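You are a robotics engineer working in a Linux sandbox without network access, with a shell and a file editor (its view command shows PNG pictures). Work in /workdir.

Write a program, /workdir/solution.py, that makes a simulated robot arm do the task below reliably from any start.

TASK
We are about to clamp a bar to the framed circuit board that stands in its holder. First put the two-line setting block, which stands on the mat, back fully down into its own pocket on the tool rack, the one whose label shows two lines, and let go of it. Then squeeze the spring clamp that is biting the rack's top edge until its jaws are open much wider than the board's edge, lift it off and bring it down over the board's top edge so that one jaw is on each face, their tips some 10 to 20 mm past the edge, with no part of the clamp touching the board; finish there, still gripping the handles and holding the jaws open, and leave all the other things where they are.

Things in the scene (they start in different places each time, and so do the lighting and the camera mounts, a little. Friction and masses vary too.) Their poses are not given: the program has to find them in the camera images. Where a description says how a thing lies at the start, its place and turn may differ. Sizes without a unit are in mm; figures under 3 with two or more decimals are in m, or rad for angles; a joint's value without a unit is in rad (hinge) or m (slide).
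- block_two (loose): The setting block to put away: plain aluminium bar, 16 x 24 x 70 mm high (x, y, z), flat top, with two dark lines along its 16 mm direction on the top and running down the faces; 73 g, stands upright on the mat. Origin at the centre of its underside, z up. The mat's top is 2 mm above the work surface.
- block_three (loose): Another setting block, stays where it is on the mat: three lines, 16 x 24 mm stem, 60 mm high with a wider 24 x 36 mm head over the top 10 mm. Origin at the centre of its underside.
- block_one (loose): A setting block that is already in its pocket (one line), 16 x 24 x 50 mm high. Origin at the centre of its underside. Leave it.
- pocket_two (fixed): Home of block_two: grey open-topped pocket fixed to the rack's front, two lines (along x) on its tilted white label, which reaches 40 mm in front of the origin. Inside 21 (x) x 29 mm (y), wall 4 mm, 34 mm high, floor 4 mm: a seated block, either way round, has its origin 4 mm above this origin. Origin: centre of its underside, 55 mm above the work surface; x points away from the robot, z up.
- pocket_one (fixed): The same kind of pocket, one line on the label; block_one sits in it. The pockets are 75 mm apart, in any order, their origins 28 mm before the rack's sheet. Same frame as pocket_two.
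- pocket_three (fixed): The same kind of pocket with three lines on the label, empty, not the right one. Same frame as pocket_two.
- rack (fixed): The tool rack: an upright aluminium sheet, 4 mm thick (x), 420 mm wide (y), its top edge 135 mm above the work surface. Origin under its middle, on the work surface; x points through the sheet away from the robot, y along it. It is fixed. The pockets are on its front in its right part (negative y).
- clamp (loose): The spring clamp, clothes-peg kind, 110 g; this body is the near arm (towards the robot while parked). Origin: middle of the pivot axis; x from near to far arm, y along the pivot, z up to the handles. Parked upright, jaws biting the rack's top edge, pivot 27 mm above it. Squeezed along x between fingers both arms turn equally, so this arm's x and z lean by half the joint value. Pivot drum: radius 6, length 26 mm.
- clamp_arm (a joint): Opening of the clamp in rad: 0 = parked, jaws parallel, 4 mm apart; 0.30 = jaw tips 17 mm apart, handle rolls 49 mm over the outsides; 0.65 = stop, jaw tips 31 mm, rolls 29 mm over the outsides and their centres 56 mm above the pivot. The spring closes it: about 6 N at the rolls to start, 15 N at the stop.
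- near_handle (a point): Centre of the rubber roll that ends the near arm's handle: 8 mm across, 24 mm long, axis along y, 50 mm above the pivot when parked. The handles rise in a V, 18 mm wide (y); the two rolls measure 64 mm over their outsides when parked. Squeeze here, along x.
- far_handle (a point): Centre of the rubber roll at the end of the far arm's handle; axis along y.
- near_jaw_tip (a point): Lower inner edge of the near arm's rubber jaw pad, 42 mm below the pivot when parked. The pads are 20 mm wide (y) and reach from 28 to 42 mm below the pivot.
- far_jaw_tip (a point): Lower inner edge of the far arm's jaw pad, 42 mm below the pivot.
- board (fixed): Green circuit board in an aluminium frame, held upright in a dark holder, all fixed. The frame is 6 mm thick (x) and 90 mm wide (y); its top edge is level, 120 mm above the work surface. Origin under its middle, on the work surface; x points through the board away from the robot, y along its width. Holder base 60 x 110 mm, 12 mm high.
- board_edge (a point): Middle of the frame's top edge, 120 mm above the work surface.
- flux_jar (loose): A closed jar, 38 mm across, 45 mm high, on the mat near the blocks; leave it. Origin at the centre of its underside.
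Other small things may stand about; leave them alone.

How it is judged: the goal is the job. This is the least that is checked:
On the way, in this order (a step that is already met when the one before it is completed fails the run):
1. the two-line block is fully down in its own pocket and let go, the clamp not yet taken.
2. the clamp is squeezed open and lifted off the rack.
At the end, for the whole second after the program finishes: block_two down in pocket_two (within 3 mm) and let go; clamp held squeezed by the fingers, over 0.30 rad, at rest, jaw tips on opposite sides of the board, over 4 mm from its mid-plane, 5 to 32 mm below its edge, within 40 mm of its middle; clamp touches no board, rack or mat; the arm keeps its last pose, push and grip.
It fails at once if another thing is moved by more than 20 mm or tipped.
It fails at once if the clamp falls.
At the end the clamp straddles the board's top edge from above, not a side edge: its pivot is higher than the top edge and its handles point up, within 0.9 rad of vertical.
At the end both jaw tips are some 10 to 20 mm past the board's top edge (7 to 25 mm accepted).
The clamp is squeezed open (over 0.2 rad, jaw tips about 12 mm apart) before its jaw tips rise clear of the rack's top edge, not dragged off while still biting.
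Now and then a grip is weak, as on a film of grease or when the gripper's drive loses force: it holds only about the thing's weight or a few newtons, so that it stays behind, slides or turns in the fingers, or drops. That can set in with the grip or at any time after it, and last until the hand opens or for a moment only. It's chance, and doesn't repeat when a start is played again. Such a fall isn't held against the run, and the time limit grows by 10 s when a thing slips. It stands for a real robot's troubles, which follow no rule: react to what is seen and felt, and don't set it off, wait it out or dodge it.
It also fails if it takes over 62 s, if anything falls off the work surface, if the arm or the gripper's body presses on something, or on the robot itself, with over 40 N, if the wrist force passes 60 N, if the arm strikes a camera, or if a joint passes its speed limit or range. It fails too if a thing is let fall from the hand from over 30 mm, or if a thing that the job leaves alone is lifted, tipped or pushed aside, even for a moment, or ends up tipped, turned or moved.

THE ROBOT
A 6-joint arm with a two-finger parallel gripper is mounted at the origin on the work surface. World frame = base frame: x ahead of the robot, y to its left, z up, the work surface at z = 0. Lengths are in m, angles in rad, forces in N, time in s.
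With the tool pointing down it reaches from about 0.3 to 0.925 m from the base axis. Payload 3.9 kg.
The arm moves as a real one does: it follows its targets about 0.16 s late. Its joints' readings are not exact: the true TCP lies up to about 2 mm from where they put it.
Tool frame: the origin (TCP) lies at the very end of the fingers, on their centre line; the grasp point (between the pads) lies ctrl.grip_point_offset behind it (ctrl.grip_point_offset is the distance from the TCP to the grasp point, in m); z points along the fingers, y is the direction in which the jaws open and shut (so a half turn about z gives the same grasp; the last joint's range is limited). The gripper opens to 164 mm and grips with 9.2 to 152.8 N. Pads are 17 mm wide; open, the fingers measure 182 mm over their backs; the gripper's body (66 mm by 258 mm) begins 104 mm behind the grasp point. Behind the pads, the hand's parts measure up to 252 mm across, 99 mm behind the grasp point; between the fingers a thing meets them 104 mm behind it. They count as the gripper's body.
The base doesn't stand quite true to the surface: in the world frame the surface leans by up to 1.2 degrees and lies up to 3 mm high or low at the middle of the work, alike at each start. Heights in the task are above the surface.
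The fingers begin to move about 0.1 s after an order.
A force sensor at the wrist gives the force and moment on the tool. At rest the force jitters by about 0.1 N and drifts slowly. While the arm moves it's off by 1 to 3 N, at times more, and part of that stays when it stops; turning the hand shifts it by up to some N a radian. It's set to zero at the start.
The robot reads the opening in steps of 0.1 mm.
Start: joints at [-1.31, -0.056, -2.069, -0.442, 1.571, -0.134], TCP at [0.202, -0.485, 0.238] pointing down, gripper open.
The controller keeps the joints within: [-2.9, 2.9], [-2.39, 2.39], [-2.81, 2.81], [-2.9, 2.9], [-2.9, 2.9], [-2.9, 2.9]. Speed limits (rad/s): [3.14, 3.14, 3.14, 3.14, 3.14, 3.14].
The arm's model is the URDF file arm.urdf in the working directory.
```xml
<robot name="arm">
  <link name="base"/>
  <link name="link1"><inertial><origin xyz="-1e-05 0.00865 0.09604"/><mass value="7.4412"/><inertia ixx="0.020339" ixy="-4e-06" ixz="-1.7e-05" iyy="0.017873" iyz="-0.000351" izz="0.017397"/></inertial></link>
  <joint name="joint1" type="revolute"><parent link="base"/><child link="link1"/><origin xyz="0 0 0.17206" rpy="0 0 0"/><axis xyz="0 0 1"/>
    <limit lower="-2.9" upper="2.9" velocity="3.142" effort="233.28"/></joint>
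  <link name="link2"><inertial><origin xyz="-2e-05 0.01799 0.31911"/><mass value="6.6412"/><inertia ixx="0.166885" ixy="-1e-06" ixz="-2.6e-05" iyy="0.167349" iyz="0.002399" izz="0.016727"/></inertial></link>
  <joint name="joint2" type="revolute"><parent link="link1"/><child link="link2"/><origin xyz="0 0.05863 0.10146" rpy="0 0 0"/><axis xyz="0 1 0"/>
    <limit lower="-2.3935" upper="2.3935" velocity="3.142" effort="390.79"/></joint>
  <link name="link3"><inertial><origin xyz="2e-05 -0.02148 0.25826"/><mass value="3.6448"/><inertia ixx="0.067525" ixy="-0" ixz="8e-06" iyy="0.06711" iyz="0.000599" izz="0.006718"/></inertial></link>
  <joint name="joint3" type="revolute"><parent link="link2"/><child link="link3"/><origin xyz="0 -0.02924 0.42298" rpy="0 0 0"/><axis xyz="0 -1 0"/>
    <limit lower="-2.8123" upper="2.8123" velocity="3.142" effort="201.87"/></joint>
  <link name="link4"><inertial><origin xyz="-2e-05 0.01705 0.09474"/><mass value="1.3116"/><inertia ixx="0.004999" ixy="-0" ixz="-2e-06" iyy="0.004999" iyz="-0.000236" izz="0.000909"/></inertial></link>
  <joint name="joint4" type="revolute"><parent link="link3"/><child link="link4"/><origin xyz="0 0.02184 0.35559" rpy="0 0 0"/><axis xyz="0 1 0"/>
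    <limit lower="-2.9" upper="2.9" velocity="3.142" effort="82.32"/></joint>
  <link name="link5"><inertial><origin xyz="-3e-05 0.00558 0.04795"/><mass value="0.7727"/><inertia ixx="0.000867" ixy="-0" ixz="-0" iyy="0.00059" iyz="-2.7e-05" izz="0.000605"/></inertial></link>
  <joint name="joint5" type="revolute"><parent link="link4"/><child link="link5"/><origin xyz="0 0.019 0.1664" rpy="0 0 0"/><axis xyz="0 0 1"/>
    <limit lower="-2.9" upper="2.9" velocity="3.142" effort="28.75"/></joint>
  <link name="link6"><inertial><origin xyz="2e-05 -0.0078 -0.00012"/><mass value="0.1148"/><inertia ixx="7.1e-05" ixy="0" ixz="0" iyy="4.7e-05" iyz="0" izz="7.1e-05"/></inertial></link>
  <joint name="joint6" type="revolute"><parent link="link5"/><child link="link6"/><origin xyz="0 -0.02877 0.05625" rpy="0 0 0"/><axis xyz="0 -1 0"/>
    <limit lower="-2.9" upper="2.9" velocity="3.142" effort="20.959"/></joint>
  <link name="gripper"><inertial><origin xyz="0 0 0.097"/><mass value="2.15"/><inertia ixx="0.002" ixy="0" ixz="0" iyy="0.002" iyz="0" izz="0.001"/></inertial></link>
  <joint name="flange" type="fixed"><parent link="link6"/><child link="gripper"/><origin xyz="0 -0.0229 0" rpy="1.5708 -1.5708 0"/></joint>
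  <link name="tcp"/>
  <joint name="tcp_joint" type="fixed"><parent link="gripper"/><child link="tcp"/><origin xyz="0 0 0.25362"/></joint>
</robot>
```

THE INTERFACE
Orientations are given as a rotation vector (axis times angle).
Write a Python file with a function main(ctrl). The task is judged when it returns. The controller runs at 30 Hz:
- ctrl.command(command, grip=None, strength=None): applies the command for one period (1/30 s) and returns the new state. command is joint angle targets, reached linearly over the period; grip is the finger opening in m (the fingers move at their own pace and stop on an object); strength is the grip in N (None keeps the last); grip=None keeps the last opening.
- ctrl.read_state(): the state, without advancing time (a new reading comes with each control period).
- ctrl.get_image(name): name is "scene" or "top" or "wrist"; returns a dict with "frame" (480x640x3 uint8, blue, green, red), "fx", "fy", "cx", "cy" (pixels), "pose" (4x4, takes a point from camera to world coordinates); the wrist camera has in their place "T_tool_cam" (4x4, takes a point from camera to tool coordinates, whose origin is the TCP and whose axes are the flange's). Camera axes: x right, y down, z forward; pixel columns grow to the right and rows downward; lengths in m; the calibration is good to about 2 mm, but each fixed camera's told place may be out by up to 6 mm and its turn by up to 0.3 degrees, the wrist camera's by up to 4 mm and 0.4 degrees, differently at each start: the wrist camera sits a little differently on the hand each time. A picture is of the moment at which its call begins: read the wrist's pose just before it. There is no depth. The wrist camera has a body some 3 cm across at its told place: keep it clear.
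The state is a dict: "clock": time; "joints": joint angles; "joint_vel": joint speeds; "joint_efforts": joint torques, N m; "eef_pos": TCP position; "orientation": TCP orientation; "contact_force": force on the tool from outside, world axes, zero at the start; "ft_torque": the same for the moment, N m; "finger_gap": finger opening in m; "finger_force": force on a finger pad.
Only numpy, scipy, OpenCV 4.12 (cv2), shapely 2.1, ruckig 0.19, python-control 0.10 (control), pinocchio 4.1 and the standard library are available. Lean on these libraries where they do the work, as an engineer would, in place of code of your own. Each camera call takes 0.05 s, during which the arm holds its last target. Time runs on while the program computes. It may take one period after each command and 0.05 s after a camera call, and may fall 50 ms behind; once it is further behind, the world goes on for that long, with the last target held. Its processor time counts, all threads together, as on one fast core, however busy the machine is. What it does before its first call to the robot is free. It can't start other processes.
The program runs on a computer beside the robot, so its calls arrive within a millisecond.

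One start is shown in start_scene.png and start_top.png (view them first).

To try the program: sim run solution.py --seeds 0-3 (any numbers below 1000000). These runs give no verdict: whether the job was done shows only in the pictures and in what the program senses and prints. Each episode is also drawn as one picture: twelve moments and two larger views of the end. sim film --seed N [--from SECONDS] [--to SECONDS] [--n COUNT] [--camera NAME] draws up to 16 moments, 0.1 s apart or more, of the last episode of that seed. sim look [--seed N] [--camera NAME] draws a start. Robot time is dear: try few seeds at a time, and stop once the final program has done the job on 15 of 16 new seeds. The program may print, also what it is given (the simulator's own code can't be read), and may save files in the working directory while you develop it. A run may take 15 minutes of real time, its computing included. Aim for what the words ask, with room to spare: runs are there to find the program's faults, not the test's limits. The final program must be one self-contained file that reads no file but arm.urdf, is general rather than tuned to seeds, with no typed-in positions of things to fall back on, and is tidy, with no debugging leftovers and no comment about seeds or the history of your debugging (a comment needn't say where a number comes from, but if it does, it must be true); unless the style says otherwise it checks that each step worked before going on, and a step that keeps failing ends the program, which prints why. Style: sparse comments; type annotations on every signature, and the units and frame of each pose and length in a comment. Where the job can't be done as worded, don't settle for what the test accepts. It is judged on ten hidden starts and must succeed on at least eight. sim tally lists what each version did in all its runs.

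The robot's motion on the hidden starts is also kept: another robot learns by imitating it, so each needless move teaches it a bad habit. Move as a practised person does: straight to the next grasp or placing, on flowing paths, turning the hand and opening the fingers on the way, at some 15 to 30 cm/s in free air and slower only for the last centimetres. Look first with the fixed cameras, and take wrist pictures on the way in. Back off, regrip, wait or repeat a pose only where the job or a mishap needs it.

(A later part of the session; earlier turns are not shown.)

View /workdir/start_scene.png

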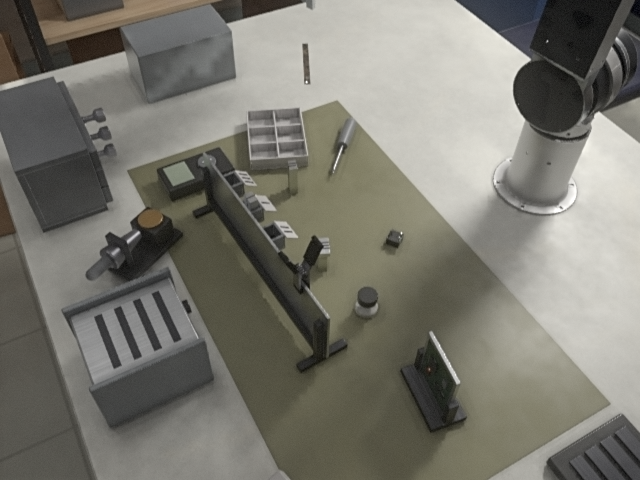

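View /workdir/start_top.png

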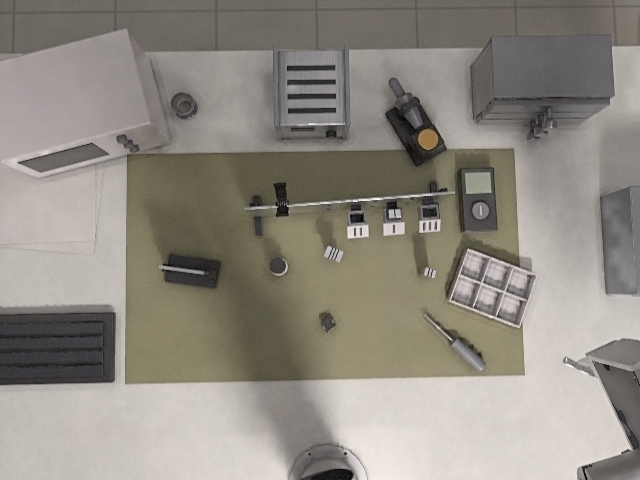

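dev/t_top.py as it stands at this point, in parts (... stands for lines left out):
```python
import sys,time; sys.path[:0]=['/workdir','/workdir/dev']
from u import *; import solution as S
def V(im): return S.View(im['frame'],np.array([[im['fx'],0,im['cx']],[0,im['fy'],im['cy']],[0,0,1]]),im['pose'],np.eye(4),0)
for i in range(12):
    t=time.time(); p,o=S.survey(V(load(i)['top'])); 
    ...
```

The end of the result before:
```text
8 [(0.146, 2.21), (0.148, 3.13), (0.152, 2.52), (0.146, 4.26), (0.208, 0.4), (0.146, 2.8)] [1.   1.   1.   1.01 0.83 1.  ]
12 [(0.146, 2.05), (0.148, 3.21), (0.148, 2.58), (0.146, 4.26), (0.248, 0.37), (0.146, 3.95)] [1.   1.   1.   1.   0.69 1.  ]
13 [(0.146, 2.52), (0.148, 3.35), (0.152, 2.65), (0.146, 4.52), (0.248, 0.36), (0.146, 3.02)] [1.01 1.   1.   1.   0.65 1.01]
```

```bash
cd /workdir; python3 - <<'E'
s=open('dev/base.txt').read()
def R(a,b):
    global s
    assert a in s,a
    s=s.replace(a,b)
R("from shapely import MultiPoint\n","")
R("BODY_HALF, BODY_BEHIND_TCP = np.array([0.033, 0.129]), 0.110\n","BODY_HALF, BODY_Z = (0.033, 0.129), (-0.254, -0.110)\n")
R('''    """A step could not be done."""
''','''    """The job cannot go on."""


class Mishap(Failure):
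    """A step went wrong in a way that a fresh grasp may mend."""
''')
R("    gap: float  # m\n","    twist: Array  # TCP velocity in the tool frame, m/s and rad/s\n    gap: float  # m\n")
R("def box(","def heading(T: Array) -> float:\n    return float(np.arctan2(T[1, 0], T[0, 0]))\n\n\ndef box(")
# ---- search
R("search in the top picture","search in a picture from above")
a=s.index("def match(");b=s.index("def peak(")
s=s[:a]+'''def lying_layers(flat: bool) -> list[Layer]:
    """The block lying along x, on a wide face (its lines show) or on a narrow one."""
    height, width = BLOCK_SIZE[:2] if flat else BLOCK_SIZE[1::-1]
    face = (-0.035, 0.035, -width / 2, width / 2, 1.0)
    lines = [(-0.035, 0.035, y - BLOCK_LINE_HALF, y + BLOCK_LINE_HALF, 0.0) for y in BLOCK_LINES]
    return [paint(MAT + height, BLUE, (-0.044, 0.044, -0.020, 0.020, 0.3), [face] + lines * flat),
            paint(MAT + height, GREYNESS, (-0.046, 0.046, -0.022, 0.022, 0.0), [face])]


def flatten(view: View, channel: int, area: Array, corner: Array, shape: Sequence[int]) -> Array:
    """The picture resampled on a level grid that starts at the corner (m, the area's frame)."""
    grid = np.array([[0, CELL, corner[0]], [CELL, 0, corner[1]], [0, 0, corner[2]], [0, 0, 1]])
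    warp = view.K @ (np.linalg.inv(view.camera) @ area @ grid)[:3]
    return cv2.warpPerspective(view.channels[channel], warp, (shape[1], shape[0]),
                               flags=cv2.INTER_LINEAR | cv2.WARP_INVERSE_MAP)


def match(view: View, layer: Layer, area: Array, cells: Array) -> Array:
    """Correlation of the layer at each grid point within +-cells of the area's origin (world)."""
    flat = flatten(view, layer.channel, area, layer.corner - np.r_[cells * CELL, 0],
                   2 * cells + layer.template.shape)
    return cv2.matchTemplate(flat, layer.template, cv2.TM_CCOEFF_NORMED)


'''+s[b:]
a=s.index("def search(");b=s.index("def find_pockets(")
s=s[:a]+'''def search(view: View, layers: list[Layer], area: Array, half: Sequence[float],
           turns: Iterable[float]) -> tuple[float, Array]:
    """Best score and pose (world) of a thing within +-half (m) of the area's origin."""
    for half, turns in ((half, turns), ((0.008, 0.008), np.linspace(-0.12, 0.12, 9))):
        cells = np.round(np.array(half) / CELL).astype(int)
        areas = [area @ pose(rotvec=(0, 0, turn)) for turn in turns]
        score, area = max((peak(np.mean([match(view, layer, a, cells) for layer in layers], axis=0), a)
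                           for a in areas), key=lambda found: found[0])
    return score, area


'''+s[b:]
R("def find_pockets(view: View, area: Array, half: Sequence[float]) -> tuple[Array, tuple[int, ...]]:\n    \"\"\"Pose of","def search_pockets(view: View, area: Array, half: Sequence[float]) -> tuple[float, Array, tuple[int, ...]]:\n    \"\"\"Score, pose of")
R("""    if score < MIN_SCORE:
        raise Failure("the rack's pockets were not found in the top picture")
    return area, order""","    return score, area, order")
a=s.index("    middle, order = find_pockets");b=s.index("\n\n# ---------------------------------------------------------------- tracking")
s=s[:a]+'''    score, middle, order = search_pockets(view, centre, (0.24, 0.36))
    best = {"pocket": (score, middle),
            "clamp": search(view, CLAMP_LAYERS, middle @ pose((SHEET_X, 0.24, 0)), (0.004, 0.12), [0.0]),
            "block": search(view, BLOCK_LAYERS, centre, (0.30, 0.30), HALF_TURN),
            "board": search(view, BOARD_LAYERS, centre, (0.24, 0.44), np.linspace(-0.6, 0.6, 11))}
    for name, (score, _) in best.items():
        if score < MIN_SCORE:
            raise Failure(f"the {name} was not found in the top picture")
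    along = (np.linalg.inv(middle) @ best["clamp"][1])[1, 3]
    return {"pocket": middle @ pose((0, (order.index(2) - 1) * POCKET_PITCH, POCKET_BASE)),
            "clamp": middle @ pose((SHEET_X, along, PIVOT)),
            "block": raised(best["block"][1], MAT), "board": best["board"][1]}, order


def clutter(view: View, block: Array) -> Array:
    """Points (m, world) over all that stands within 0.4 m of the block, taken as 62 mm high."""
    corner, stride = np.array([-0.4, -0.4, 0.040]), 3
    grey = cv2.blur(flatten(view, GREYNESS, block, corner, (401, 401)), (3, 3))
    xy = corner[:2] + np.argwhere(grey[::stride, ::stride] > 86) * stride * CELL
    xy = xy[np.linalg.norm(xy, axis=1) > 0.030]
    return apply(block, np.c_[xy, np.full(len(xy), 0.060)])
'''+s[b:]
R("MIN_SCORE = 0.55\n","MIN_SCORE = 0.55\nHALF_TURN = np.linspace(-np.pi / 2, np.pi / 2, 14, endpoint=False)\n")
# ---- edges
a=s.index("def block_edges");b=s.index("def pocket_edges")
s=s[:a]+'''def line_edges(half_length: float, height: float) -> Edges:
    """The block's two dark lines, along x on a face at the given height (m)."""
    low, high = BLOCK_LINES[1] - BLOCK_LINE_HALF, BLOCK_LINES[1] + BLOCK_LINE_HALF
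    return (edge((half_length, low, height), (-half_length, low, height), spacing=half_length / 4)
            + edge((-half_length, high, height), (half_length, high, height), spacing=half_length / 4)
            ).mirrored(1)


def block_edges() -> Edges:
    (x, y), top = BLOCK_SIZE[:2] / 2 - BLOCK_BEVEL, BLOCK_SIZE[2]
    return outline((-x, x), (-y, y), (top, top), True, 0.002) + line_edges(x, top)


def lying_pose(flat: bool) -> Array:
    """The block lying along x, in a frame on the mat under its middle."""
    roll = pose(rotvec=(0, 0, 0 if flat else np.pi / 2))
    return pose((-BLOCK_SIZE[2] / 2, 0, BLOCK_SIZE[0 if flat else 1] / 2), (0, np.pi / 2, 0)) @ roll


def lying_edges(flat: bool) -> Edges:
    """The face that is up when the block lies, in the block's frame."""
    height, width = BLOCK_SIZE[:2] if flat else BLOCK_SIZE[1::-1]
    x, y = BLOCK_SIZE[2] / 2 - BLOCK_BEVEL, width / 2 - BLOCK_BEVEL
    edges = outline((-x, x), (-y, y), (height, height), True)
    return (edges + line_edges(x, height) if flat else edges).moved(np.linalg.inv(lying_pose(flat)))


'''+s[b:]
# ---- filter
R("""    Each has a nominal pose in its parent and a six-number error: a shift (m, parent's axes) and
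    a turn (rad, own axes). The last number of the state is the focal length's relative error.
""","""    Each has a nominal pose in its parent and a six-number error along the parent's axes: a shift
    (m) and a turn (rad) about its own origin. The state ends with the time (s) by which a picture
    trails the joints' readings and the relative error of the focal length.
""")
R('''"clamp", "board")

    def __init__(self, found: dict[str, Array], mount: Array)''','''"clamp", "board")
    DELAY, FOCAL = -2, -1
    SHARP_FLOW = 130.0  # pixels/s: faster image motion blurs the edges

    def __init__(self, found: dict[str, Array], view: View)''')
R("""        self.x = np.zeros(6 * len(self.NAMES) + 1)
        self.P = np.diag(np.r_[self.x[1:], 0.007 ** 2])
""","""        self.x = np.r_[np.zeros(6 * len(self.NAMES)), 0.004, 0.0]
        self.P = np.diag(np.r_[self.x[:-2], 0.005 ** 2, 0.004 ** 2])
""")
R("        self.tool = np.eye(4)  # TCP pose at the last picture, world\n","        self.K = view.K\n        self.tool, self.twist = view.tool, view.twist\n")
R('mount, [0.0025] * 3 + [0.007, 0.005, 0.004]','view.camera, [0.0025] * 3 + [0.005, 0.005, 0.004]')
R("0.004, 0.012, 0.012, 0.005]","0.004, 0.010, 0.010, 0.005]")
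R("""        T = self.nominal[name] @ pose(rotvec=error[3:])
        T[:3, 3] += error[:3]
        return T
""","""        T = pose(self.nominal[name][:3, 3] + error[:3], error[3:])
        T[:3, :3] = T[:3, :3] @ self.nominal[name][:3, :3]
        return T
""")
R("""        if name in ("world", "tool"):
            return self.tool if name == "tool" else np.eye(4)
""","""        if name == "world":
            return np.eye(4)
        if name == "tool":
            back = -(self.x if x is None else x)[self.DELAY] * self.twist
            return self.tool @ pose(back[:3], back[3:])
""")
R("def project(self, K: Array, name","def project(self, name")
R("        return seen[:, :2] / np.maximum(seen[:, 2:], 0.01) * K.diagonal()[:2] * (1 + x[-1]) + K[:2, 2]\n","""        focal = self.K.diagonal()[:2] * (1 + x[self.FOCAL])
        return seen[:, :2] / np.maximum(seen[:, 2:], 0.01) * focal + self.K[:2, 2]

    def sensitivity(self, name: str, points: Array, pixels: Array, index: int) -> Array:
        x = self.x.copy()
        x[index] += 1e-6
        return (self.project(name, points, x) - pixels) / 1e-6

    def shown(self, name: str, points: Array, mask: Array) -> Array:
        \"\"\"Which points would be in plain, sharp view; none if they are too few to fit.\"\"\"
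        pixels = self.project(name, points)
        u, v = np.round(pixels).astype(int).T
        shown = mask[v.clip(0, mask.shape[0] - 1), u.clip(0, mask.shape[1] - 1)] > 0
        shown &= np.linalg.norm(self.sensitivity(name, points, pixels, self.DELAY), axis=1) < self.SHARP_FLOW
        return shown & (shown.sum() >= max(16, 0.2 * len(shown)))
""")
R("def advance(self, tool: Array)","def advance(self, tool: Array, twist: Array)")
R("""        moved = np.linalg.norm(pin.log6(np.linalg.inv(self.tool) @ tool).vector * [1, 1, 1, .2, .2, .2])
        self.loosen("surface", [0.0015 * min(moved, 0.3) ** 0.5] * 3 + [0] * 3)
        self.tool = tool
""","""        self.loosen("surface", [0.0015 * separation(self.tool, tool) ** 0.5] * 3 + [0] * 3)
        self.tool, self.twist = tool, twist
""")
R("def box(",'''def separation(A: Array, B: Array) -> float:
    """Distance (m) between two poses; a turn of 1 rad counts as 0.2 m."""
    return max(np.linalg.norm(A[:3, 3] - B[:3, 3]), 0.2 * np.linalg.norm(pin.log3(A[:3, :3].T @ B[:3, :3])))


def box(''')
R("def clear_view(self, view: View, hulls: Iterable[tuple[str, Array]])","def clear_view(self, hulls: Iterable[tuple[str, Array]] = ())")
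R("np.zeros(view.frame.shape[:2], np.uint8)","np.zeros((480, 640), np.uint8)")
s=s.replace("self.project(view.K, ","self.project(").replace("self.project(K, ","self.project(")
a=s.index("        K = picture.view.K");b=s.index("            return False\n        points, signed")
s=s[:a]+"        shown = self.shown(name, edges.points, mask)\n        if not shown.any():\n"+s[b:]
a=s.index("        active = [");b=s.index("        spread =")
s=s[:a]+"""        J = np.zeros((*pixels.shape, len(self.x)))
        for i in (*self.chain("camera"), *self.chain(name), self.DELAY, self.FOCAL):
            if self.P[i, i] > 0:
                J[..., i] = self.sensitivity(name, points, pixels, i)
"""+s[b:]
R("        self.view = view\n","");R("def __init__(self, view: View) -> None:\n        grey = cv2.transform(view.frame.","def __init__(self, frame: Array) -> None:\n        grey = cv2.transform(frame.")
R("""        H = np.c_[H, 0.3 * normals, 0.3 * signed]
""","""        wobble = 0.3 + 0.003 * np.abs(J[..., self.DELAY]).mean(axis=0)
        H = np.c_[H, wobble * normals, 0.3 * signed]
""");R("+ 0.3 * step[-3:-1]","+ wobble * step[-3:-1]")
# ---- motion
R("LEVER = 0.2  # m: a turn of 1 rad is paced like a move of this length\n","")
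a=s.index("class Blocked");b=s.index("class Stroke");s=s[:a]+s[b:]
R("max(np.linalg.norm(self.shift), LEVER * np.linalg.norm(self.turn), 1e-5)","max(separation(origin, goal), 1e-5)")
R("self.origin = self.goal = self.tool\n\n    @property","self.origin = self.target = self.goal = self.tool\n\n    @property")
R("    def solve(","""    @property
    def twist(self) -> Array:
        J = pin.computeFrameJacobian(self.model, self.data, np.array(self.state["joints"]), self.tcp)
        return J @ self.state["joint_vel"]

    def solve(""")
R("def solve(self, T: Array, joints: Array) -> Array:\n","def solve(self, T: Array, joints: Array) -> Array | None:\n")
R("                return joints\n","                return joints if np.all(np.abs(joints) < self.model.upperPositionLimit - 0.05) else None\n")
R("""        raise Failure("a pose is out of the arm's reach")
""",'''        return None

    def reaches(self, *goals: Array) -> bool:
        """Whether straight moves through these poses stay within the joints' ranges."""
        joints = self.joints
        for origin, goal in itertools.pairwise((self.goal, *goals)):
            stroke = Stroke(0.0, origin, goal, FAST)
            for clock in np.linspace(0, stroke.end, 7)[1:]:
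                joints = self.solve(stroke.add_to(origin, clock), joints)
                if joints is None:
                    return False
        return True
''')
R("""    def halt(self) -> None:
        self.strokes = []
        self.origin = self.goal = self.tool
""",'''    def halt(self, here: bool = True) -> None:
        """Stop where the hand is now or, more gently, where its target has got to."""
        self.strokes = []
        self.origin = self.goal = self.tool if here else self.target
''')
R("""        target = self.origin
        for stroke in self.strokes:
            target = stroke.add_to(target, self.clock + PERIOD + ahead)
        self.joints = self.solve(target, self.joints)
""","""        self.target = self.origin
        for stroke in self.strokes:
            self.target = stroke.add_to(self.target, self.clock + PERIOD + ahead)
        self.joints = self.solve(self.target, self.joints)
        if self.joints is None:
            raise Failure("a pose is out of the arm's reach")
""")
R("self.tool, self.gap)","self.tool, self.twist, self.gap)")
open('dev/base2.txt','w').write(s)
E
cat > dev/task2.txt <<'E'


# ---------------------------------------------------------------- the hand, steered by its camera

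Aim = Callable[[], Array]  # TCP pose (world) by the latest estimates
Above = Callable[[float], Aim]  # the aim at a height (m) over a grasp or a resting place
GRIP = 40.0  # N
LOOK_EVERY = 0.25  # s
TRIES = 4


@dataclass
class Held:
    name: str
    gap: float  # m
    hull: Array  # m, the thing's frame
    edges: Edges
    reference: Array | None = None  # pose in the tool frame as first measured


class Hand:
    def __init__(self, arm: Arm, found: dict[str, Array], order: Sequence[int]) -> None:
        view = arm.view("wrist")
        self.arm, self.scene = arm, Scene(found, view)
        self.edges = {"pocket": pocket_edges(order), "block": block_edges(),
                      "clamp": parked_clamp_edges(), "board": board_edges()}
        self.seen = dict.fromkeys(self.edges, -np.inf)  # time of the last good fit
        self.looked = -np.inf
        self.finger_fits = 0
        self.held: Held | None = None
        self.slid = False
        self.digest(view, ())

    @property
    def holding(self) -> bool:
        return self.held is not None and abs(self.arm.gap - self.held.gap) < 0.004

    def hulls(self) -> list[tuple[str, Array]]:
        fingers = [("tool", hull) for hull in finger_hulls(self.arm.gap)]
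        return fingers + [(self.held.name, self.held.hull)] if self.held else fingers

    def digest(self, view: View, names: Iterable[str]) -> Picture:
        scene, picture = self.scene, Picture(view.frame)
        scene.advance(view.tool, view.twist)
        self.looked = self.arm.clock
        if self.finger_fits < 3 and abs(view.gap - self.arm.opening) < 0.001:
            self.finger_fits += scene.update(picture, "tool", finger_edges(view.gap), scene.clear_view(), 0.75)
        if self.holding:
            self.track_held(picture, self.held)
        mask = scene.clear_view(self.hulls())
        for name in names:
            if scene.update(picture, name, self.edges[name], mask):
                self.seen[name] = self.looked
        return picture

    def track_held(self, picture: Picture, held: Held) -> None:
        """Follow a slide or swing in the fingers; changes within the picture's noise are ignored."""
        guesses = [[0.0003, 0.0003, 0.006, 0, 0, 0]] if held.reference is not None else [[0.001] * 3 + [0] * 3]
        if held.name == "clamp":
            guesses.append([0.003, 0.002, 0.006, 0.03, 0.05, 0])
        for sigma in guesses:
            trial = copy.deepcopy(self.scene)
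            trial.P[:] = 0
            trial.place(held.name, "tool", trial.local(held.name) if held.reference is None else held.reference, sigma)
            if trial.update(picture, held.name, held.edges, trial.clear_view(), 0.5):
                break
        else:
            return
        self.seen[held.name] = self.looked
        measured = trial.local(held.name)
        if held.reference is not None:
            self.dbg.append((round(self.looked,1), round(float(separation(measured, held.reference))*1e3,1), len(set(sigma))>3, round(float(trial.quality),2)))
            if separation(measured, held.reference) < 0.004:
                return
            change = measured @ np.linalg.inv(held.reference)
            self.scene.place(held.name, "tool", change @ self.scene.local(held.name), [0] * 6)
            self.slid = True
        held.reference = measured
    dbg = []

    def look(self, *names: str) -> Picture:
        return self.digest(self.arm.view("wrist"), names)

    def worth_a_look(self, names: Sequence[str]) -> bool:
        if self.arm.clock < self.looked + LOOK_EVERY:
            return False
        now = copy.copy(self.scene)
        now.tool, now.twist = self.arm.tool, self.arm.twist
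        mask = now.clear_view(self.hulls())
        return any(now.shown(name, self.edges[name].points, mask).any() for name in names)

    def recognise(self, name: str, parent: str, poses: Iterable[Array], sigma: Sequence[float]) -> bool:
        """Look for a thing near each of these poses in its parent, and keep the one that fits."""
        picture = self.look()
        for nominal in poses:
            self.scene.place(name, parent, nominal, sigma)
            if self.scene.update(picture, name, self.edges[name], self.scene.clear_view(self.hulls()), 0.65):
                self.seen[name] = self.looked
                return True
        return False

    def step(self, firm: bool = False) -> None:
        """One control period. With `firm`, a weak or sliding grip counts as a mishap too."""
        arm = self.arm
        arm.step()
        if np.linalg.norm(arm.force) > 18:
            arm.halt()
            raise Mishap("the hand ran into something")
        weak = self.slid or arm.state["finger_force"] < GRIP / 2
        if self.held and (not self.holding or firm and weak):
            arm.halt(here=firm)
            raise Mishap(f"the {self.held.name} slipped in the fingers")

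    def go(self, aim: Aim, speed: float = FAST, lead: float = 0.0, watch: Sequence[str] = (),
           firm: bool = False) -> None:
        """Move to the aim, steering by wrist pictures of the watched things on the way.

        Returns `lead` seconds before the target arrives, so that the next move blends in."""
        arm = self.arm
        until = arm.move(aim(), speed) - lead
        while arm.clock < until:
            if watch and self.worth_a_look(watch):
                self.look(*watch)
                large = separation(arm.goal, aim()) > 0.0015
                end = arm.move(aim(), speed)
                until = max(until, end - 0.15) if large else until
            self.step(firm)

    def wait(self, done: Callable[[], bool], timeout: float) -> bool:
        until = self.arm.clock + timeout
        while not (result := done()) and self.arm.clock < until:
            self.step()
        return result

    def settle(self, within: float) -> None:
        self.wait(lambda: separation(self.arm.tool, self.arm.goal) < within, 1.0)

    def rise(self, height: float, speed: float = FAST, **options: Any) -> None:
        """Straight up to this TCP height (m, world), unless already above it."""
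        goal = raised(self.arm.goal, max(0.0, height - self.arm.goal[2, 3]))
        self.go(lambda: goal, speed, **options)

    def confirm(self, name: str, aim: Aim) -> None:
        """Go no closer to a thing unless the wrist camera has just found it."""
        for attempt in range(TRIES + 1):
            if self.seen[name] > self.arm.clock - 0.6:
                return
            if attempt:
                self.settle(0.002)
                self.scene.loosen(name, [0.003, 0.003, 0.001, 0, 0, 0.02])
            self.look(name)
            self.go(aim, lead=0.2)
        raise Mishap(f"the wrist camera does not find the {name}")

    def close_on(self, name: str, width: float) -> None:
        arm = self.arm
        self.settle(0.004)
        arm.grip(0.0, GRIP)
        self.wait(lambda: arm.gap < width + 0.003 and arm.state["finger_force"] > 0.9 * GRIP, 1.0)
        if abs(arm.gap - width) > 0.003:
            raise Mishap(f"the fingers closed to {arm.gap * 1000:.0f} mm on the {name}")

    def hold(self, name: str, thing: Array, hull: Array, edges: Edges) -> None:
        """The thing, at this world pose, now goes with the hand; the fingers have centred it."""
        in_tool = np.linalg.inv(self.arm.tool) @ thing
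        axis = np.abs(in_tool[1, :3]).argmax()
        skew = np.cross(in_tool[:3, axis] * np.sign(in_tool[1, axis]), (0, 1, 0))
        in_tool[:3, :3] = pin.exp3(skew) @ in_tool[:3, :3]
        in_tool[1, 3] -= apply(in_tool, hull.mean(axis=0))[1]
        self.scene.place(name, "tool", in_tool, [0] * 6)
        self.held, self.slid = Held(name, self.arm.gap, hull, edges), False
        self.look()

    def carrying(self, place: Callable[[], Array]) -> Above:
        """Aims that bring the held thing over a pose in the world."""
        scene, name = self.scene, self.held.name
        return lambda height: lambda: raised(place(), height) @ np.linalg.inv(scene.local(name))

    def touch_down(self, above: Above) -> float:
        """Lower the held thing until it rests; returns its height (m) over the expected place."""
        arm = self.arm
        for height, speed, lead, push in ((0.003, 0.05, 0.14, 5.0), (-0.007, 0.015, -LAG, 3.0)):
            end = arm.move(above(height)(), speed) - lead
            if self.wait(lambda: arm.force[2] > push, end - arm.clock):
                break
        arm.halt()
        return arm.tool[2, 3] - above(0)()[2, 3]

    def let_go(self, opening: float) -> None:
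        self.held = None
        self.arm.grip(opening)
        if not self.wait(lambda: self.arm.gap > opening - 0.003, 1.5):
            raise Failure("the fingers do not open")


def top_grasp(height: float, turn: float, lean: float = 0.0) -> Array:
    """TCP pose in a thing's frame: pointing down at height (m), its x turned by turn (rad), the
    hand leaning towards its x by lean (rad)."""
    return pose((0, 0, height), (0, 0, turn)) @ pose(rotvec=(0, lean, 0)) @ pose(rotvec=(np.pi, 0, 0))


def room(tool: Array, opening: float, obstacles: Array) -> float:
    """Least distance (m) from the body and fingers at this TCP pose to the points (m, world)."""
    points = apply(np.linalg.inv(tool), obstacles)
    parts = ((BODY_HALF, BODY_Z), ((0.009, opening / 2 + 0.012), (BODY_Z[1], 0.0)))
    return min(np.linalg.norm(points - points.clip((-x, -y, z0), (x, y, z1)), axis=1).min()
               for (x, y), (z0, z1) in parts)


def fixtures(scene: Scene, order: Sequence[int]) -> Array:
    """Points (m, world) on the upper sides of the rack, the pockets, the parked clamp and the board."""
    def spread(low: float, high: float) -> Array:
        return np.linspace(low, high, round((high - low) / 0.006) + 1)

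    pocket, right = scene.pose("pocket"), -order.index(2) * POCKET_PITCH
    rack = np.r_[box((SHEET_X - 0.002,), spread(right - 0.06, right + 0.39), spread(-0.02, RACK_TOP - POCKET_BASE)),
                 box(spread(-0.04, 0.015), spread(right - 0.022, right + 0.172), (LABEL_Z[0], POCKET_RIM)),
                 box((-0.010, 0.010), spread(-0.014, 0.014) + right + order.index(1) * POCKET_PITCH, (BLOCK_ONE_TOP,))]
    clamp = box(spread(-0.032, 0.032), spread(-0.013, 0.013), (ROLL[2] + ROLL_RADIUS,))
    board = box((-0.003, 0.003), spread(-0.050, 0.050), spread(0.03, BOARD_TOP))
    return np.r_[apply(pocket, rack), apply(scene.pose("clamp"), clamp), apply(scene.pose("board"), board)]


# ---------------------------------------------------------------- the block

BLOCK_HULL = box((-0.0095, 0.0095), (-0.0135, 0.0135), (-0.002, BLOCK_SIZE[2] + 0.002))
FINGER_PLAY = 0.018  # m that the fingers are opened beyond a thing's width
LOOSE = [0.003, 0.003, 0.001, 0, 0, 0.06]  # uncertainty (m, rad) of a thing just let go or found


class BlockJob:
    def __init__(self, hand: Hand, order: Sequence[int], top: View, found: Array) -> None:
        self.hand, self.arm, self.scene, self.order = hand, hand.arm, hand.scene, order
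        self.top, self.found = top, found  # the first picture, and the block's pose (world) in it
        self.stand = self.scene.local("block")  # where it last stood, on the surface
        self.seat = pose((0, 0, POCKET_FLOOR))  # in the pocket's frame

    def attempt(self) -> None:
        self.pick()
        self.insert()
        self.leave()

    def plan_grasp(self) -> tuple[float, float, float]:
        """The hand's turn (rad) on the block and on the pocket, and the grasp's depth (m).

        The wide body must clear the parked clamp at both places: across the block's 16 mm is
        best, since the hand then hardly turns for the clamp; failing that, across its 24 mm."""
        block, seat = self.scene.pose("block"), self.scene.pose("pocket") @ self.seat
        obstacles = fixtures(self.scene, self.order)
        obstacles = obstacles[obstacles[:, 2] > seat[2, 3] + 0.085]
        options = []
        for quarter, depth in itertools.product(range(4), (0.028, 0.016)):
            turn, place_turn = quarter * np.pi / 2, -np.pi / 2 * (quarter % 2)
            pick = block @ top_grasp(BLOCK_SIZE[2] - depth, turn)
            place = seat @ top_grasp(BLOCK_SIZE[2] - depth, place_turn)
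            turning = (abs(heading(pick) - heading(self.arm.goal)) + abs(heading(pick) - heading(place))
                       + abs(place_turn + np.pi / 2))
            crowding = max(0, 0.012 - room(pick, 0.04, obstacles)) + max(0, 0.012 - room(place, 0.04, obstacles))
            if abs(heading(pick) - heading(place)) < 2.0:
                options.append((turning + 1000 * crowding - 10 * depth, turn, place_turn, depth))
        return min(options)[1:]

    def pick(self) -> None:
        hand, arm, scene = self.hand, self.arm, self.scene
        turn, place_turn, depth = self.plan_grasp()
        width = BLOCK_SIZE[0] if place_turn else BLOCK_SIZE[1]
        self.seat = pose((0, 0, POCKET_FLOOR), (0, 0, place_turn - turn))

        def above(height: float) -> Aim:
            return lambda: raised(scene.pose("block") @ top_grasp(BLOCK_SIZE[2] - depth, turn), height)

        arm.grip(width + FINGER_PLAY)
        if separation(arm.goal, above(arm.goal[2, 3] - above(0)()[2, 3])()) > 0.010:
            hand.rise(above(depth + 0.080)()[2, 3], lead=0.3)
            hand.go(above(depth + 0.080), lead=0.45, watch=("pocket", "block"))
            hand.go(above(depth + 0.010), 0.15, lead=0.28, watch=("pocket", "block"))
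            hand.confirm("block", above(depth + 0.010))
        hand.go(above(0), 0.10, watch=("block",))
        self.stand = scene.local("block")
        hand.close_on("block", width)
        hand.hold("block", scene.pose("block"), BLOCK_HULL, block_edges())

    def insert(self) -> None:
        hand, arm, scene = self.hand, self.arm, self.scene
        above = hand.carrying(lambda: scene.pose("pocket") @ self.seat)
        mouth, carry = POCKET_RIM - POCKET_FLOOR + 0.006, BLOCK_ONE_TOP - POCKET_FLOOR + 0.014
        hand.rise(above(carry)()[2, 3], lead=0.45, watch=("pocket",), firm=True)
        hand.go(above(carry), lead=0.3, watch=("pocket",))
        hand.go(above(mouth), 0.08, lead=0.15, watch=("pocket",))
        hand.confirm("pocket", above(mouth))
        short = hand.touch_down(above)
        print('seat',round(short*1e3,1),arm.force.round(1))
        if short > 0.012:
            raise Mishap(f"the block stuck {short * 1000:.0f} mm above the pocket's floor")
        hand.let_go(arm.gap + 0.008)

    def leave(self) -> None:
        """Rise out of the way and see that the block is down in its pocket."""
        hand, scene = self.hand, self.scene
        scene.place("block", "pocket", self.seat, [0.0015, 0.0015, 0.001, 0, 0, 0.08])
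        began = self.arm.clock
        hand.rise(scene.pose("clamp")[2, 3] + CLAMP_HOVER, lead=0.45, watch=("block",))
        if hand.seen["block"] < began:
            hand.settle(0.005)
            if not self.seated():
                raise Mishap("the block is not down in its pocket")

    def seated(self) -> bool:
        return self.hand.recognise("block", "pocket", [self.seat], [0.0015, 0.0015, 0.001, 0, 0, 0.08])

    def recover(self) -> bool:
        """Get the block standing free on the mat again; returns True if it fell into its pocket."""
        hand, arm, scene = self.hand, self.arm, self.scene
        hand.edges["block"] = block_edges()
        if hand.holding:
            self.put_down(self.stand)
        else:
            hand.let_go(BLOCK_SIZE[1] + FINGER_PLAY if arm.tool[2, 3] < 0.09 else BLOCK_SIZE[1])
        if hand.recognise("block", "surface", [self.stand], LOOSE):
            return False
        hand.rise(scene.pose("clamp")[2, 3] + CLAMP_HOVER, lead=0.2)
        overview = arm.goal[:3, 3] + (-0.02, 0.04, 0.03)
        hand.go(lambda: pose(overview) @ top_grasp(0, -np.pi / 2))
        hand.settle(0.002)
        if self.seated():
            return True
        lying = self.search()
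        if lying is not None:
            self.stand_up(lying)
        return False

    def put_down(self, place: Array) -> None:
        """Set the held block on the mat at this pose on the surface, and open the fingers."""
        hand, arm, scene = self.hand, self.arm, self.scene
        above = hand.carrying(lambda: scene.pose("surface") @ place)
        height = arm.goal[2, 3] - above(0)()[2, 3]
        if separation(arm.goal, above(height)()) > 0.010:
            hand.rise(above(0.125)()[2, 3], lead=0.2)
            hand.go(above(0.125), lead=0.2)
            height = 0.125
        if height > 0.015:
            hand.go(above(0.015), 0.18, lead=0.2)
        hand.touch_down(above)
        hand.let_go(arm.gap + FINGER_PLAY)
        scene.place("block", "surface", place, LOOSE)

    def search(self) -> bool | None:
        """Find the fallen block under the wrist camera: None if it stands, else whether it lies flat."""
        hand, scene = self.hand, self.scene
        view = self.arm.view("wrist")
        scene.advance(view.tool, view.twist)
        view.camera = np.linalg.inv(scene.pose("surface")) @ scene.pose("camera")
        below = pose((*view.camera[:2, 3], 0))
        found = [(*search(view, layers, below, (0.2, 0.2), HALF_TURN), flat) for flat, layers in
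                 ((None, BLOCK_LAYERS), (True, lying_layers(True)), (False, lying_layers(False)))]
        print([(round(a,2),T[:2,3].round(3),f) for a,T,f in found])
        for score, place, flat in sorted(found, key=lambda item: -item[0]):
            hand.edges["block"] = block_edges() if flat is None else lying_edges(flat)
            nominal = raised(place, MAT) @ (np.eye(4) if flat is None else lying_pose(flat))
            if score > 0.68 and hand.recognise("block", "surface", [nominal], LOOSE):
                return flat
        raise Failure("the block fell and is not to be seen on the mat")

    def take_lying(self, flat: bool, grasp: Array, width: float) -> None:
        """Pick the lying block up by this TCP pose in the frame on the mat under its middle."""
        hand, scene = self.hand, self.scene

        def above(height: float) -> Aim:
            return lambda: raised(scene.pose("block") @ np.linalg.inv(lying_pose(flat)) @ grasp, height)

        hand.go(above(0.025), 0.15, lead=0.1, watch=("block",))
        hand.go(above(0), 0.06, watch=("block",))
        hand.close_on("block", width)
        hand.hold("block", scene.pose("block"), BLOCK_HULL, NO_EDGES)

    def stand_up(self, flat: bool) -> None:
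        """Lay the block down where there is room, take it by its top end and turn it upright."""
        hand, arm, scene = self.hand, self.arm, self.scene
        width, lie = BLOCK_SIZE[1 if flat else 0], lying_pose(flat)
        others = apply(scene.pose("surface") @ np.linalg.inv(scene.nominal["surface"]), clutter(self.top, self.found))
        obstacles = np.r_[fixtures(scene, self.order), others]

        def low_grasp(along: float, turn: float, lean: float) -> Array:
            return pose((along, 0, 0)) @ top_grasp(0.004 + 0.008 * abs(np.sin(lean)), turn, lean)

        # Each end is taken with the hand leaning over it, which lets the camera see its face.
        end_grasps = [low_grasp(0.012, 0, 0.7), low_grasp(-0.012, 0, -0.7)]
        uprights = [pose((0, 0, BLOCK_SIZE[2] / 2), (0, -sign * np.pi / 2, 0)) @ raised(np.eye(4), -lie[2, 3])
                    for sign in (1, -1)]
        here = scene.pose("block") @ np.linalg.inv(lie)
        spots = [scene.pose("pocket") @ pose((x, y, MAT - POCKET_BASE), (0, 0, -np.pi / 2))
                 for x in np.arange(-0.26, -0.15, 0.02) for y in np.arange(-0.16, 0.3, 0.02)]
        poses = end_grasps + [u @ g for u, g in zip(uprights, end_grasps)]
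        spots = [(min(room(spot @ p, 0.05, obstacles) for p in poses + [low_grasp(0, 0, 0)]), spot)
                 for spot in spots if np.linalg.norm(spot[:2, 3]) > 0.33]
        spots.sort(key=lambda item: 0.02 * separation(item[1], here) - min(item[0], 0.015))
        spot = spots[0][1]

        grasps = [(low_grasp(0, quarter * np.pi / 2, lean), BLOCK_SIZE[2] if quarter % 2 else width, lean)
                  for quarter in range(4) for lean in (0, -0.35, 0.35, -0.7, 0.7)]
        grasps = [(min(0.010, room(here @ g, w + 0.010, obstacles)) - 0.002 * abs(lean), g, w) for g, w, lean in grasps]
        options = [(score - 0.004 * separation(here @ g, arm.goal) - 0.004 * separation(here @ g, place @ g), g, w, place)
                   for score, g, w in grasps if score > 0 for place in (spot, spot @ pose(rotvec=(0, 0, np.pi)))
                   if room(place @ g, w + FINGER_PLAY, obstacles) > 0.003]
        options.sort(key=lambda item: -item[0])
        choice = next((o for o in options if arm.reaches(here @ o[1], o[3] @ o[1], spot @ end_grasps[0])), None)
        print('spot',spots[0][0],spot[:3,3],choice and choice[0])
        if choice is None or spots[0][0] < 0.003:
            raise Failure("the fallen block lies where the hand has no room")
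        _, grasp, across, place = choice

        arm.grip(across + 0.012)
        hand.go(lambda: raised(here @ grasp, 0.17), lead=0.2, watch=("block",))
        self.take_lying(flat, grasp, across)
        to_surface = np.linalg.inv(scene.pose("surface"))
        self.put_down(to_surface @ place @ lie)

        arm.grip(width + FINGER_PLAY)
        hand.rise(spot[2, 3] + 0.06, lead=0.2)
        scene.place("block", "surface", to_surface @ spot @ lie, LOOSE)
        for grasp, upright, end in zip(end_grasps, uprights, (np.eye(4), raised(pose(rotvec=(np.pi, 0, 0)), BLOCK_SIZE[2]))):
            hand.go(lambda: raised(spot @ grasp, 0.04))
            hand.settle(0.002)
            picture = hand.look("block")
            lines = line_edges(0.006, BLOCK_SIZE[2]).moved(end)
            if copy.deepcopy(scene).update(picture, "block", lines, scene.clear_view(), 0.7):
                break
        else:
            raise Failure("cannot tell which end of the fallen block is its top")
        self.take_lying(flat, grasp, width)
        scene.place("block", "tool", scene.local("block") @ end, [0] * 6)
        self.stand = to_surface @ spot @ upright @ lie @ end
        above = hand.carrying(lambda: scene.pose("surface") @ self.stand)
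        hand.rise(arm.goal[2, 3] + 0.06, lead=0.2)
        hand.go(above(0.025), lead=0.1)
        self.put_down(self.stand)
        hand.edges["block"] = block_edges()
        hand.rise(arm.goal[2, 3] + 0.05, lead=0.2)


# ---------------------------------------------------------------- the clamp

ROLL_DEPTH = 0.022  # m from the fingertips up to the rolls' centres
CLAMP_HOVER = ROLL[2] + 0.035  # m from the pivot up to the TCP, passing over the handles
TIP_DEPTH = 0.015  # m from the board's edge down to the jaw tips
SQUEEZED_ROLL, SQUEEZED_TIP = opened(ROLL, CLAMP_STOP), opened(JAW_TIP, CLAMP_STOP)


class ClampJob:
    def __init__(self, hand: Hand) -> None:
        self.hand, self.arm, self.scene = hand, hand.arm, hand.scene
        self.parked = self.scene.local("clamp")  # in the pocket's frame

    def attempt(self) -> None:
        self.squeeze()
        self.straddle()

    def squeeze(self) -> None:
        hand, arm, scene = self.hand, self.arm, self.scene

        def above(height: float) -> Aim:
            return lambda: raised(scene.pose("clamp") @ top_grasp(ROLL[2] - ROLL_DEPTH, -np.pi / 2), height)

        arm.grip(2 * (ROLL[0] + ROLL_RADIUS) + FINGER_PLAY)
        hand.go(above(CLAMP_HOVER - ROLL[2] + ROLL_DEPTH), lead=0.3, watch=("pocket", "clamp"))
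        hand.go(above(ROLL_DEPTH + 0.010), 0.10, lead=0.22, watch=("clamp",))
        hand.confirm("clamp", above(ROLL_DEPTH + 0.010))
        hand.go(above(0), 0.09, watch=("clamp",))
        if scene.parent["clamp"] == "pocket":
            self.parked[1, 3] = scene.local("clamp")[1, 3]
        hand.close_on("clamp", 2 * (SQUEEZED_ROLL[0] + ROLL_RADIUS))
        # The rolls stay on the pads as the handles close, rolling a little, so the pivot sinks.
        sink = SQUEEZED_ROLL[2] - ROLL[2] + ROLL_RADIUS * CLAMP_STOP / 2
        hull = box((-0.024, 0.024), (-0.015, 0.015), (-0.044, SQUEEZED_ROLL[2]))
        hand.hold("clamp", raised(scene.pose("clamp"), -sink), hull, squeezed_clamp_edges())

    def straddle(self) -> None:
        hand, arm, scene = self.hand, self.arm, self.scene
        tips_above = hand.carrying(lambda: scene.pose("board") @ pose((0, 0, BOARD_TOP - SQUEEZED_TIP[2])))
        carry = RACK_TOP - BOARD_TOP + 0.020
        hand.rise(tips_above(carry)()[2, 3], 0.15, lead=0.25, firm=True)
        hand.go(tips_above(carry), lead=0.3, watch=("board",))
        hand.go(tips_above(0.010), 0.08, lead=0.18, watch=("board",))
        hand.confirm("board", tips_above(0.010))
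        for _ in range(TRIES):
            hand.go(tips_above(-TIP_DEPTH), 0.05, watch=("board",))
            hand.settle(0.001)
            hand.look("board")
            if separation(arm.goal, tips_above(-TIP_DEPTH)()) < 0.002:
                return
        raise Mishap("the clamp keeps sliding in the fingers")

    def recover(self) -> bool:
        """Have the clamp biting an edge again and the open hand above it."""
        hand, arm, scene = self.hand, self.arm, self.scene
        if hand.holding:
            above = hand.carrying(lambda: scene.pose("pocket") @ raised(self.parked, ROLL[2] - SQUEEZED_ROLL[2]))
            if separation(arm.goal, above(arm.goal[2, 3] - above(0)()[2, 3])()) > 0.006:
                hand.rise(above(0.040)()[2, 3], 0.10, lead=0.1)
                hand.go(above(0.040), lead=0.1)
            hand.go(above(0), 0.08)
            hand.settle(0.002)
        hand.let_go(2 * (ROLL[0] + ROLL_RADIUS) + FINGER_PLAY)
        on_board = pose((0, 0, BOARD_TOP + PIVOT - RACK_TOP))
        parent, nominal = min((("pocket", self.parked), ("board", on_board)),
                              key=lambda p: separation(scene.pose(p[0]) @ p[1] @ top_grasp(0, -np.pi / 2), arm.goal))
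        hover = scene.pose(parent) @ nominal @ top_grasp(CLAMP_HOVER, -np.pi / 2)
        hand.rise(hover[2, 3], 0.15, lead=0.1)
        hand.go(lambda: hover)
        hand.settle(0.002)
        guesses = [raised(nominal, height) for height in (0, -0.010, 0.010, -0.020)]
        if not hand.recognise("clamp", parent, guesses, [0.002, 0.006, 0.005, 0, 0, 0.02]):
            raise Failure("the clamp fell out of reach of the fingers")
        return False


def persist(job: BlockJob | ClampJob) -> None:
    """Do a job, recovering from mishaps; one that keeps coming ends the program."""
    for attempt in range(TRIES):
        try:
            if not (attempt and job.recover()):
                job.attempt()
            return
        except Mishap as mishap:
            print(f"At {job.arm.clock:.1f} s {mishap}.")
            reason = mishap
    raise Failure(f"{TRIES} tries failed; in the last, {reason}")


def main(ctrl: Any) -> None:
    try:
        arm = Arm(ctrl)
        top = arm.view("top")
        found, order = survey(top)
        hand = Hand(arm, found, order)
        persist(BlockJob(hand, order, top, found["block"]))
        persist(ClampJob(hand))
        print("Done: the block is in its pocket and the open clamp straddles the board.", hand.dbg)
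    except Failure as reason:
        print(f"Stopped: {reason}.")
E
cat dev/base2.txt dev/task2.txt > solution.py
python3 - <<'E'
s=open('dev/hook.txt').read()
s=s.replace("Job.digest","Hand.digest").replace("held=self.held,","held=self.held and self.held.name,").replace("sc.project(view.K,n,self.edges[n].points)","sc.project(n,(self.held.edges if self.held and self.held.name==n else self.edges[n]).points)").replace("_ev[0].held=='clamp'","_ev[0].holding and _ev[0].held.name=='clamp'")
open('dev/hook.txt','w').write(s)
E
sed -i 's/^D=\|XXX//; s/np.eye(4),0)/np.eye(4),np.zeros(6),0)/' dev/t_top.py; python3 dev/t_top.py | cut -c1-170 | head -3;  dev/run.sh 11 | grep -v drawn; python3 dev/show.py 11
```

```text
0 0.42 {'pocket': [0.595, -0.238, -0.12], 'clamp': [0.66, 0.049, -0.12], 'block': [0.44, 0.085, -0.509], 'board': [0.424, 0.267, 0.09]} [-0.222  0.009] 0.293
1 0.42 {'pocket': [0.578, -0.022, 0.095], 'clamp': [0.594, 0.135, 0.095], 'block': [0.476, 0.049, 0.194], 'board': [0.485, 0.286, 0.24]} [-0.126 -0.074] 0.155
2 0.42 {'pocket': [0.542, -0.22, 0.02], 'clamp': [0.566, 0.056, 0.02], 'block': [0.462, 0.053, -0.164], 'board': [0.405, 0.182, 0.15]} [-0.104 -0.   ] 0.275
seed 11: ran (18.0 s, 0.25 s of it while the program computed)
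  peaks (forces smoothed over 0.04 s; joint_speed as a share of its limit): {'wrist_N': 7.83, 'joint_speed': 0.59}
  printed:
    seat -2.3 [-1.   2.3  8.7]
    Done: the block is in its pocket and the open clamp straddles the board. [(6.3, 0.5, False, 0.72), (13.0, 0.3, False, 0.55), (13.4, 0.2, False, 0.57), (13.7, 0.2, False, 0.58), (14.0, 0.6, False, 0.62)]
    probe travel 20.0 gap 0.027083999999999997
1 run
0.42 1 [ 201.9 -484.5  238.4] [] [0. 0. 0.] | None 
3.00 2 [441.5  21.6 128.9] ['block'] [0.1 0.1 1.7] [447.7  28.    2.2] | None 
3.35 3 [445.3  26.8  86.6] ['block'] [-1.3 -1.   1.1] [447.3  27.4   0.4] | None 
3.70 3 [448.1  27.9  63.9] ['block'] [-2.1 -2.3  1.2] [447.   27.   -0.7] | None 
4.25 3 [447.4  27.3  41.7] ['block'] [-2.1 -2.3  1.2] | block [-0.3 -0.  42.4]
6.27 3 [ 505.7 -247.1  158.1] ['pocket', 'block'] [-2.3  6.4  6.7] [ 510.5 -252.1   52.8] | block [-0.3 -0.  42.4]
7.98 3 [ 511.4 -252.6   96.3] ['block'] [-2.6  7.   7.4] [ 511.7 -252.5   56.3] | None 
8.33 3 [ 510.4 -251.9  111.1] ['block'] [-2.6  7.3  7.5] [ 511.7 -252.5   56.2] | None 
8.68 3 [ 511.7 -252.4  194.7] ['pocket'] [-2.4  8.1 11.5] [ 510.2 -251.8   52.8] | None 
10.10 3 [572.   19.7 242.3] ['clamp'] [-2.8  6.9 12.5] [572.5  26.2 160.4] | None 
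10.45 3 [573.   25.9 218.6] ['clamp'] [-2.9  6.5 13. ] [572.4  26.2 160. ] | None 
10.80 3 [572.6  26.  191.4] ['clamp'] [-3.   6.3 13.5] [572.5  26.3 159.8] | None 
11.45 3 [572.8  26.1 187.8] ['clamp'] [-3.   6.3 13.5] | clamp [ 0.  -0.  35.5]
13.03 3 [506.4 205.  226.1] ['clamp', 'board'] [-3.1  6.3 13.6] [501.7 209.6  -0.1] | clamp [ 0.  -0.  35.5]
13.38 3 [504.1 209.1 204.9] ['clamp', 'board'] [-3.1  6.5 13.6] [501.9 209.4  -0. ] | clamp [ 0.  -0.  35.5]
13.73 3 [504.5 208.3 189. ] ['clamp', 'board'] [-3.1  6.6 13.6] [501.8 209.4   0. ] | clamp [ 0.  -0.  35.5]
14.02 3 [504.4 208.2 180.1] ['clamp', 'board'] [-3.1  6.8 13.8] [501.8 209.6   0.2] | clamp [ 0.  -0.  35.5]
```

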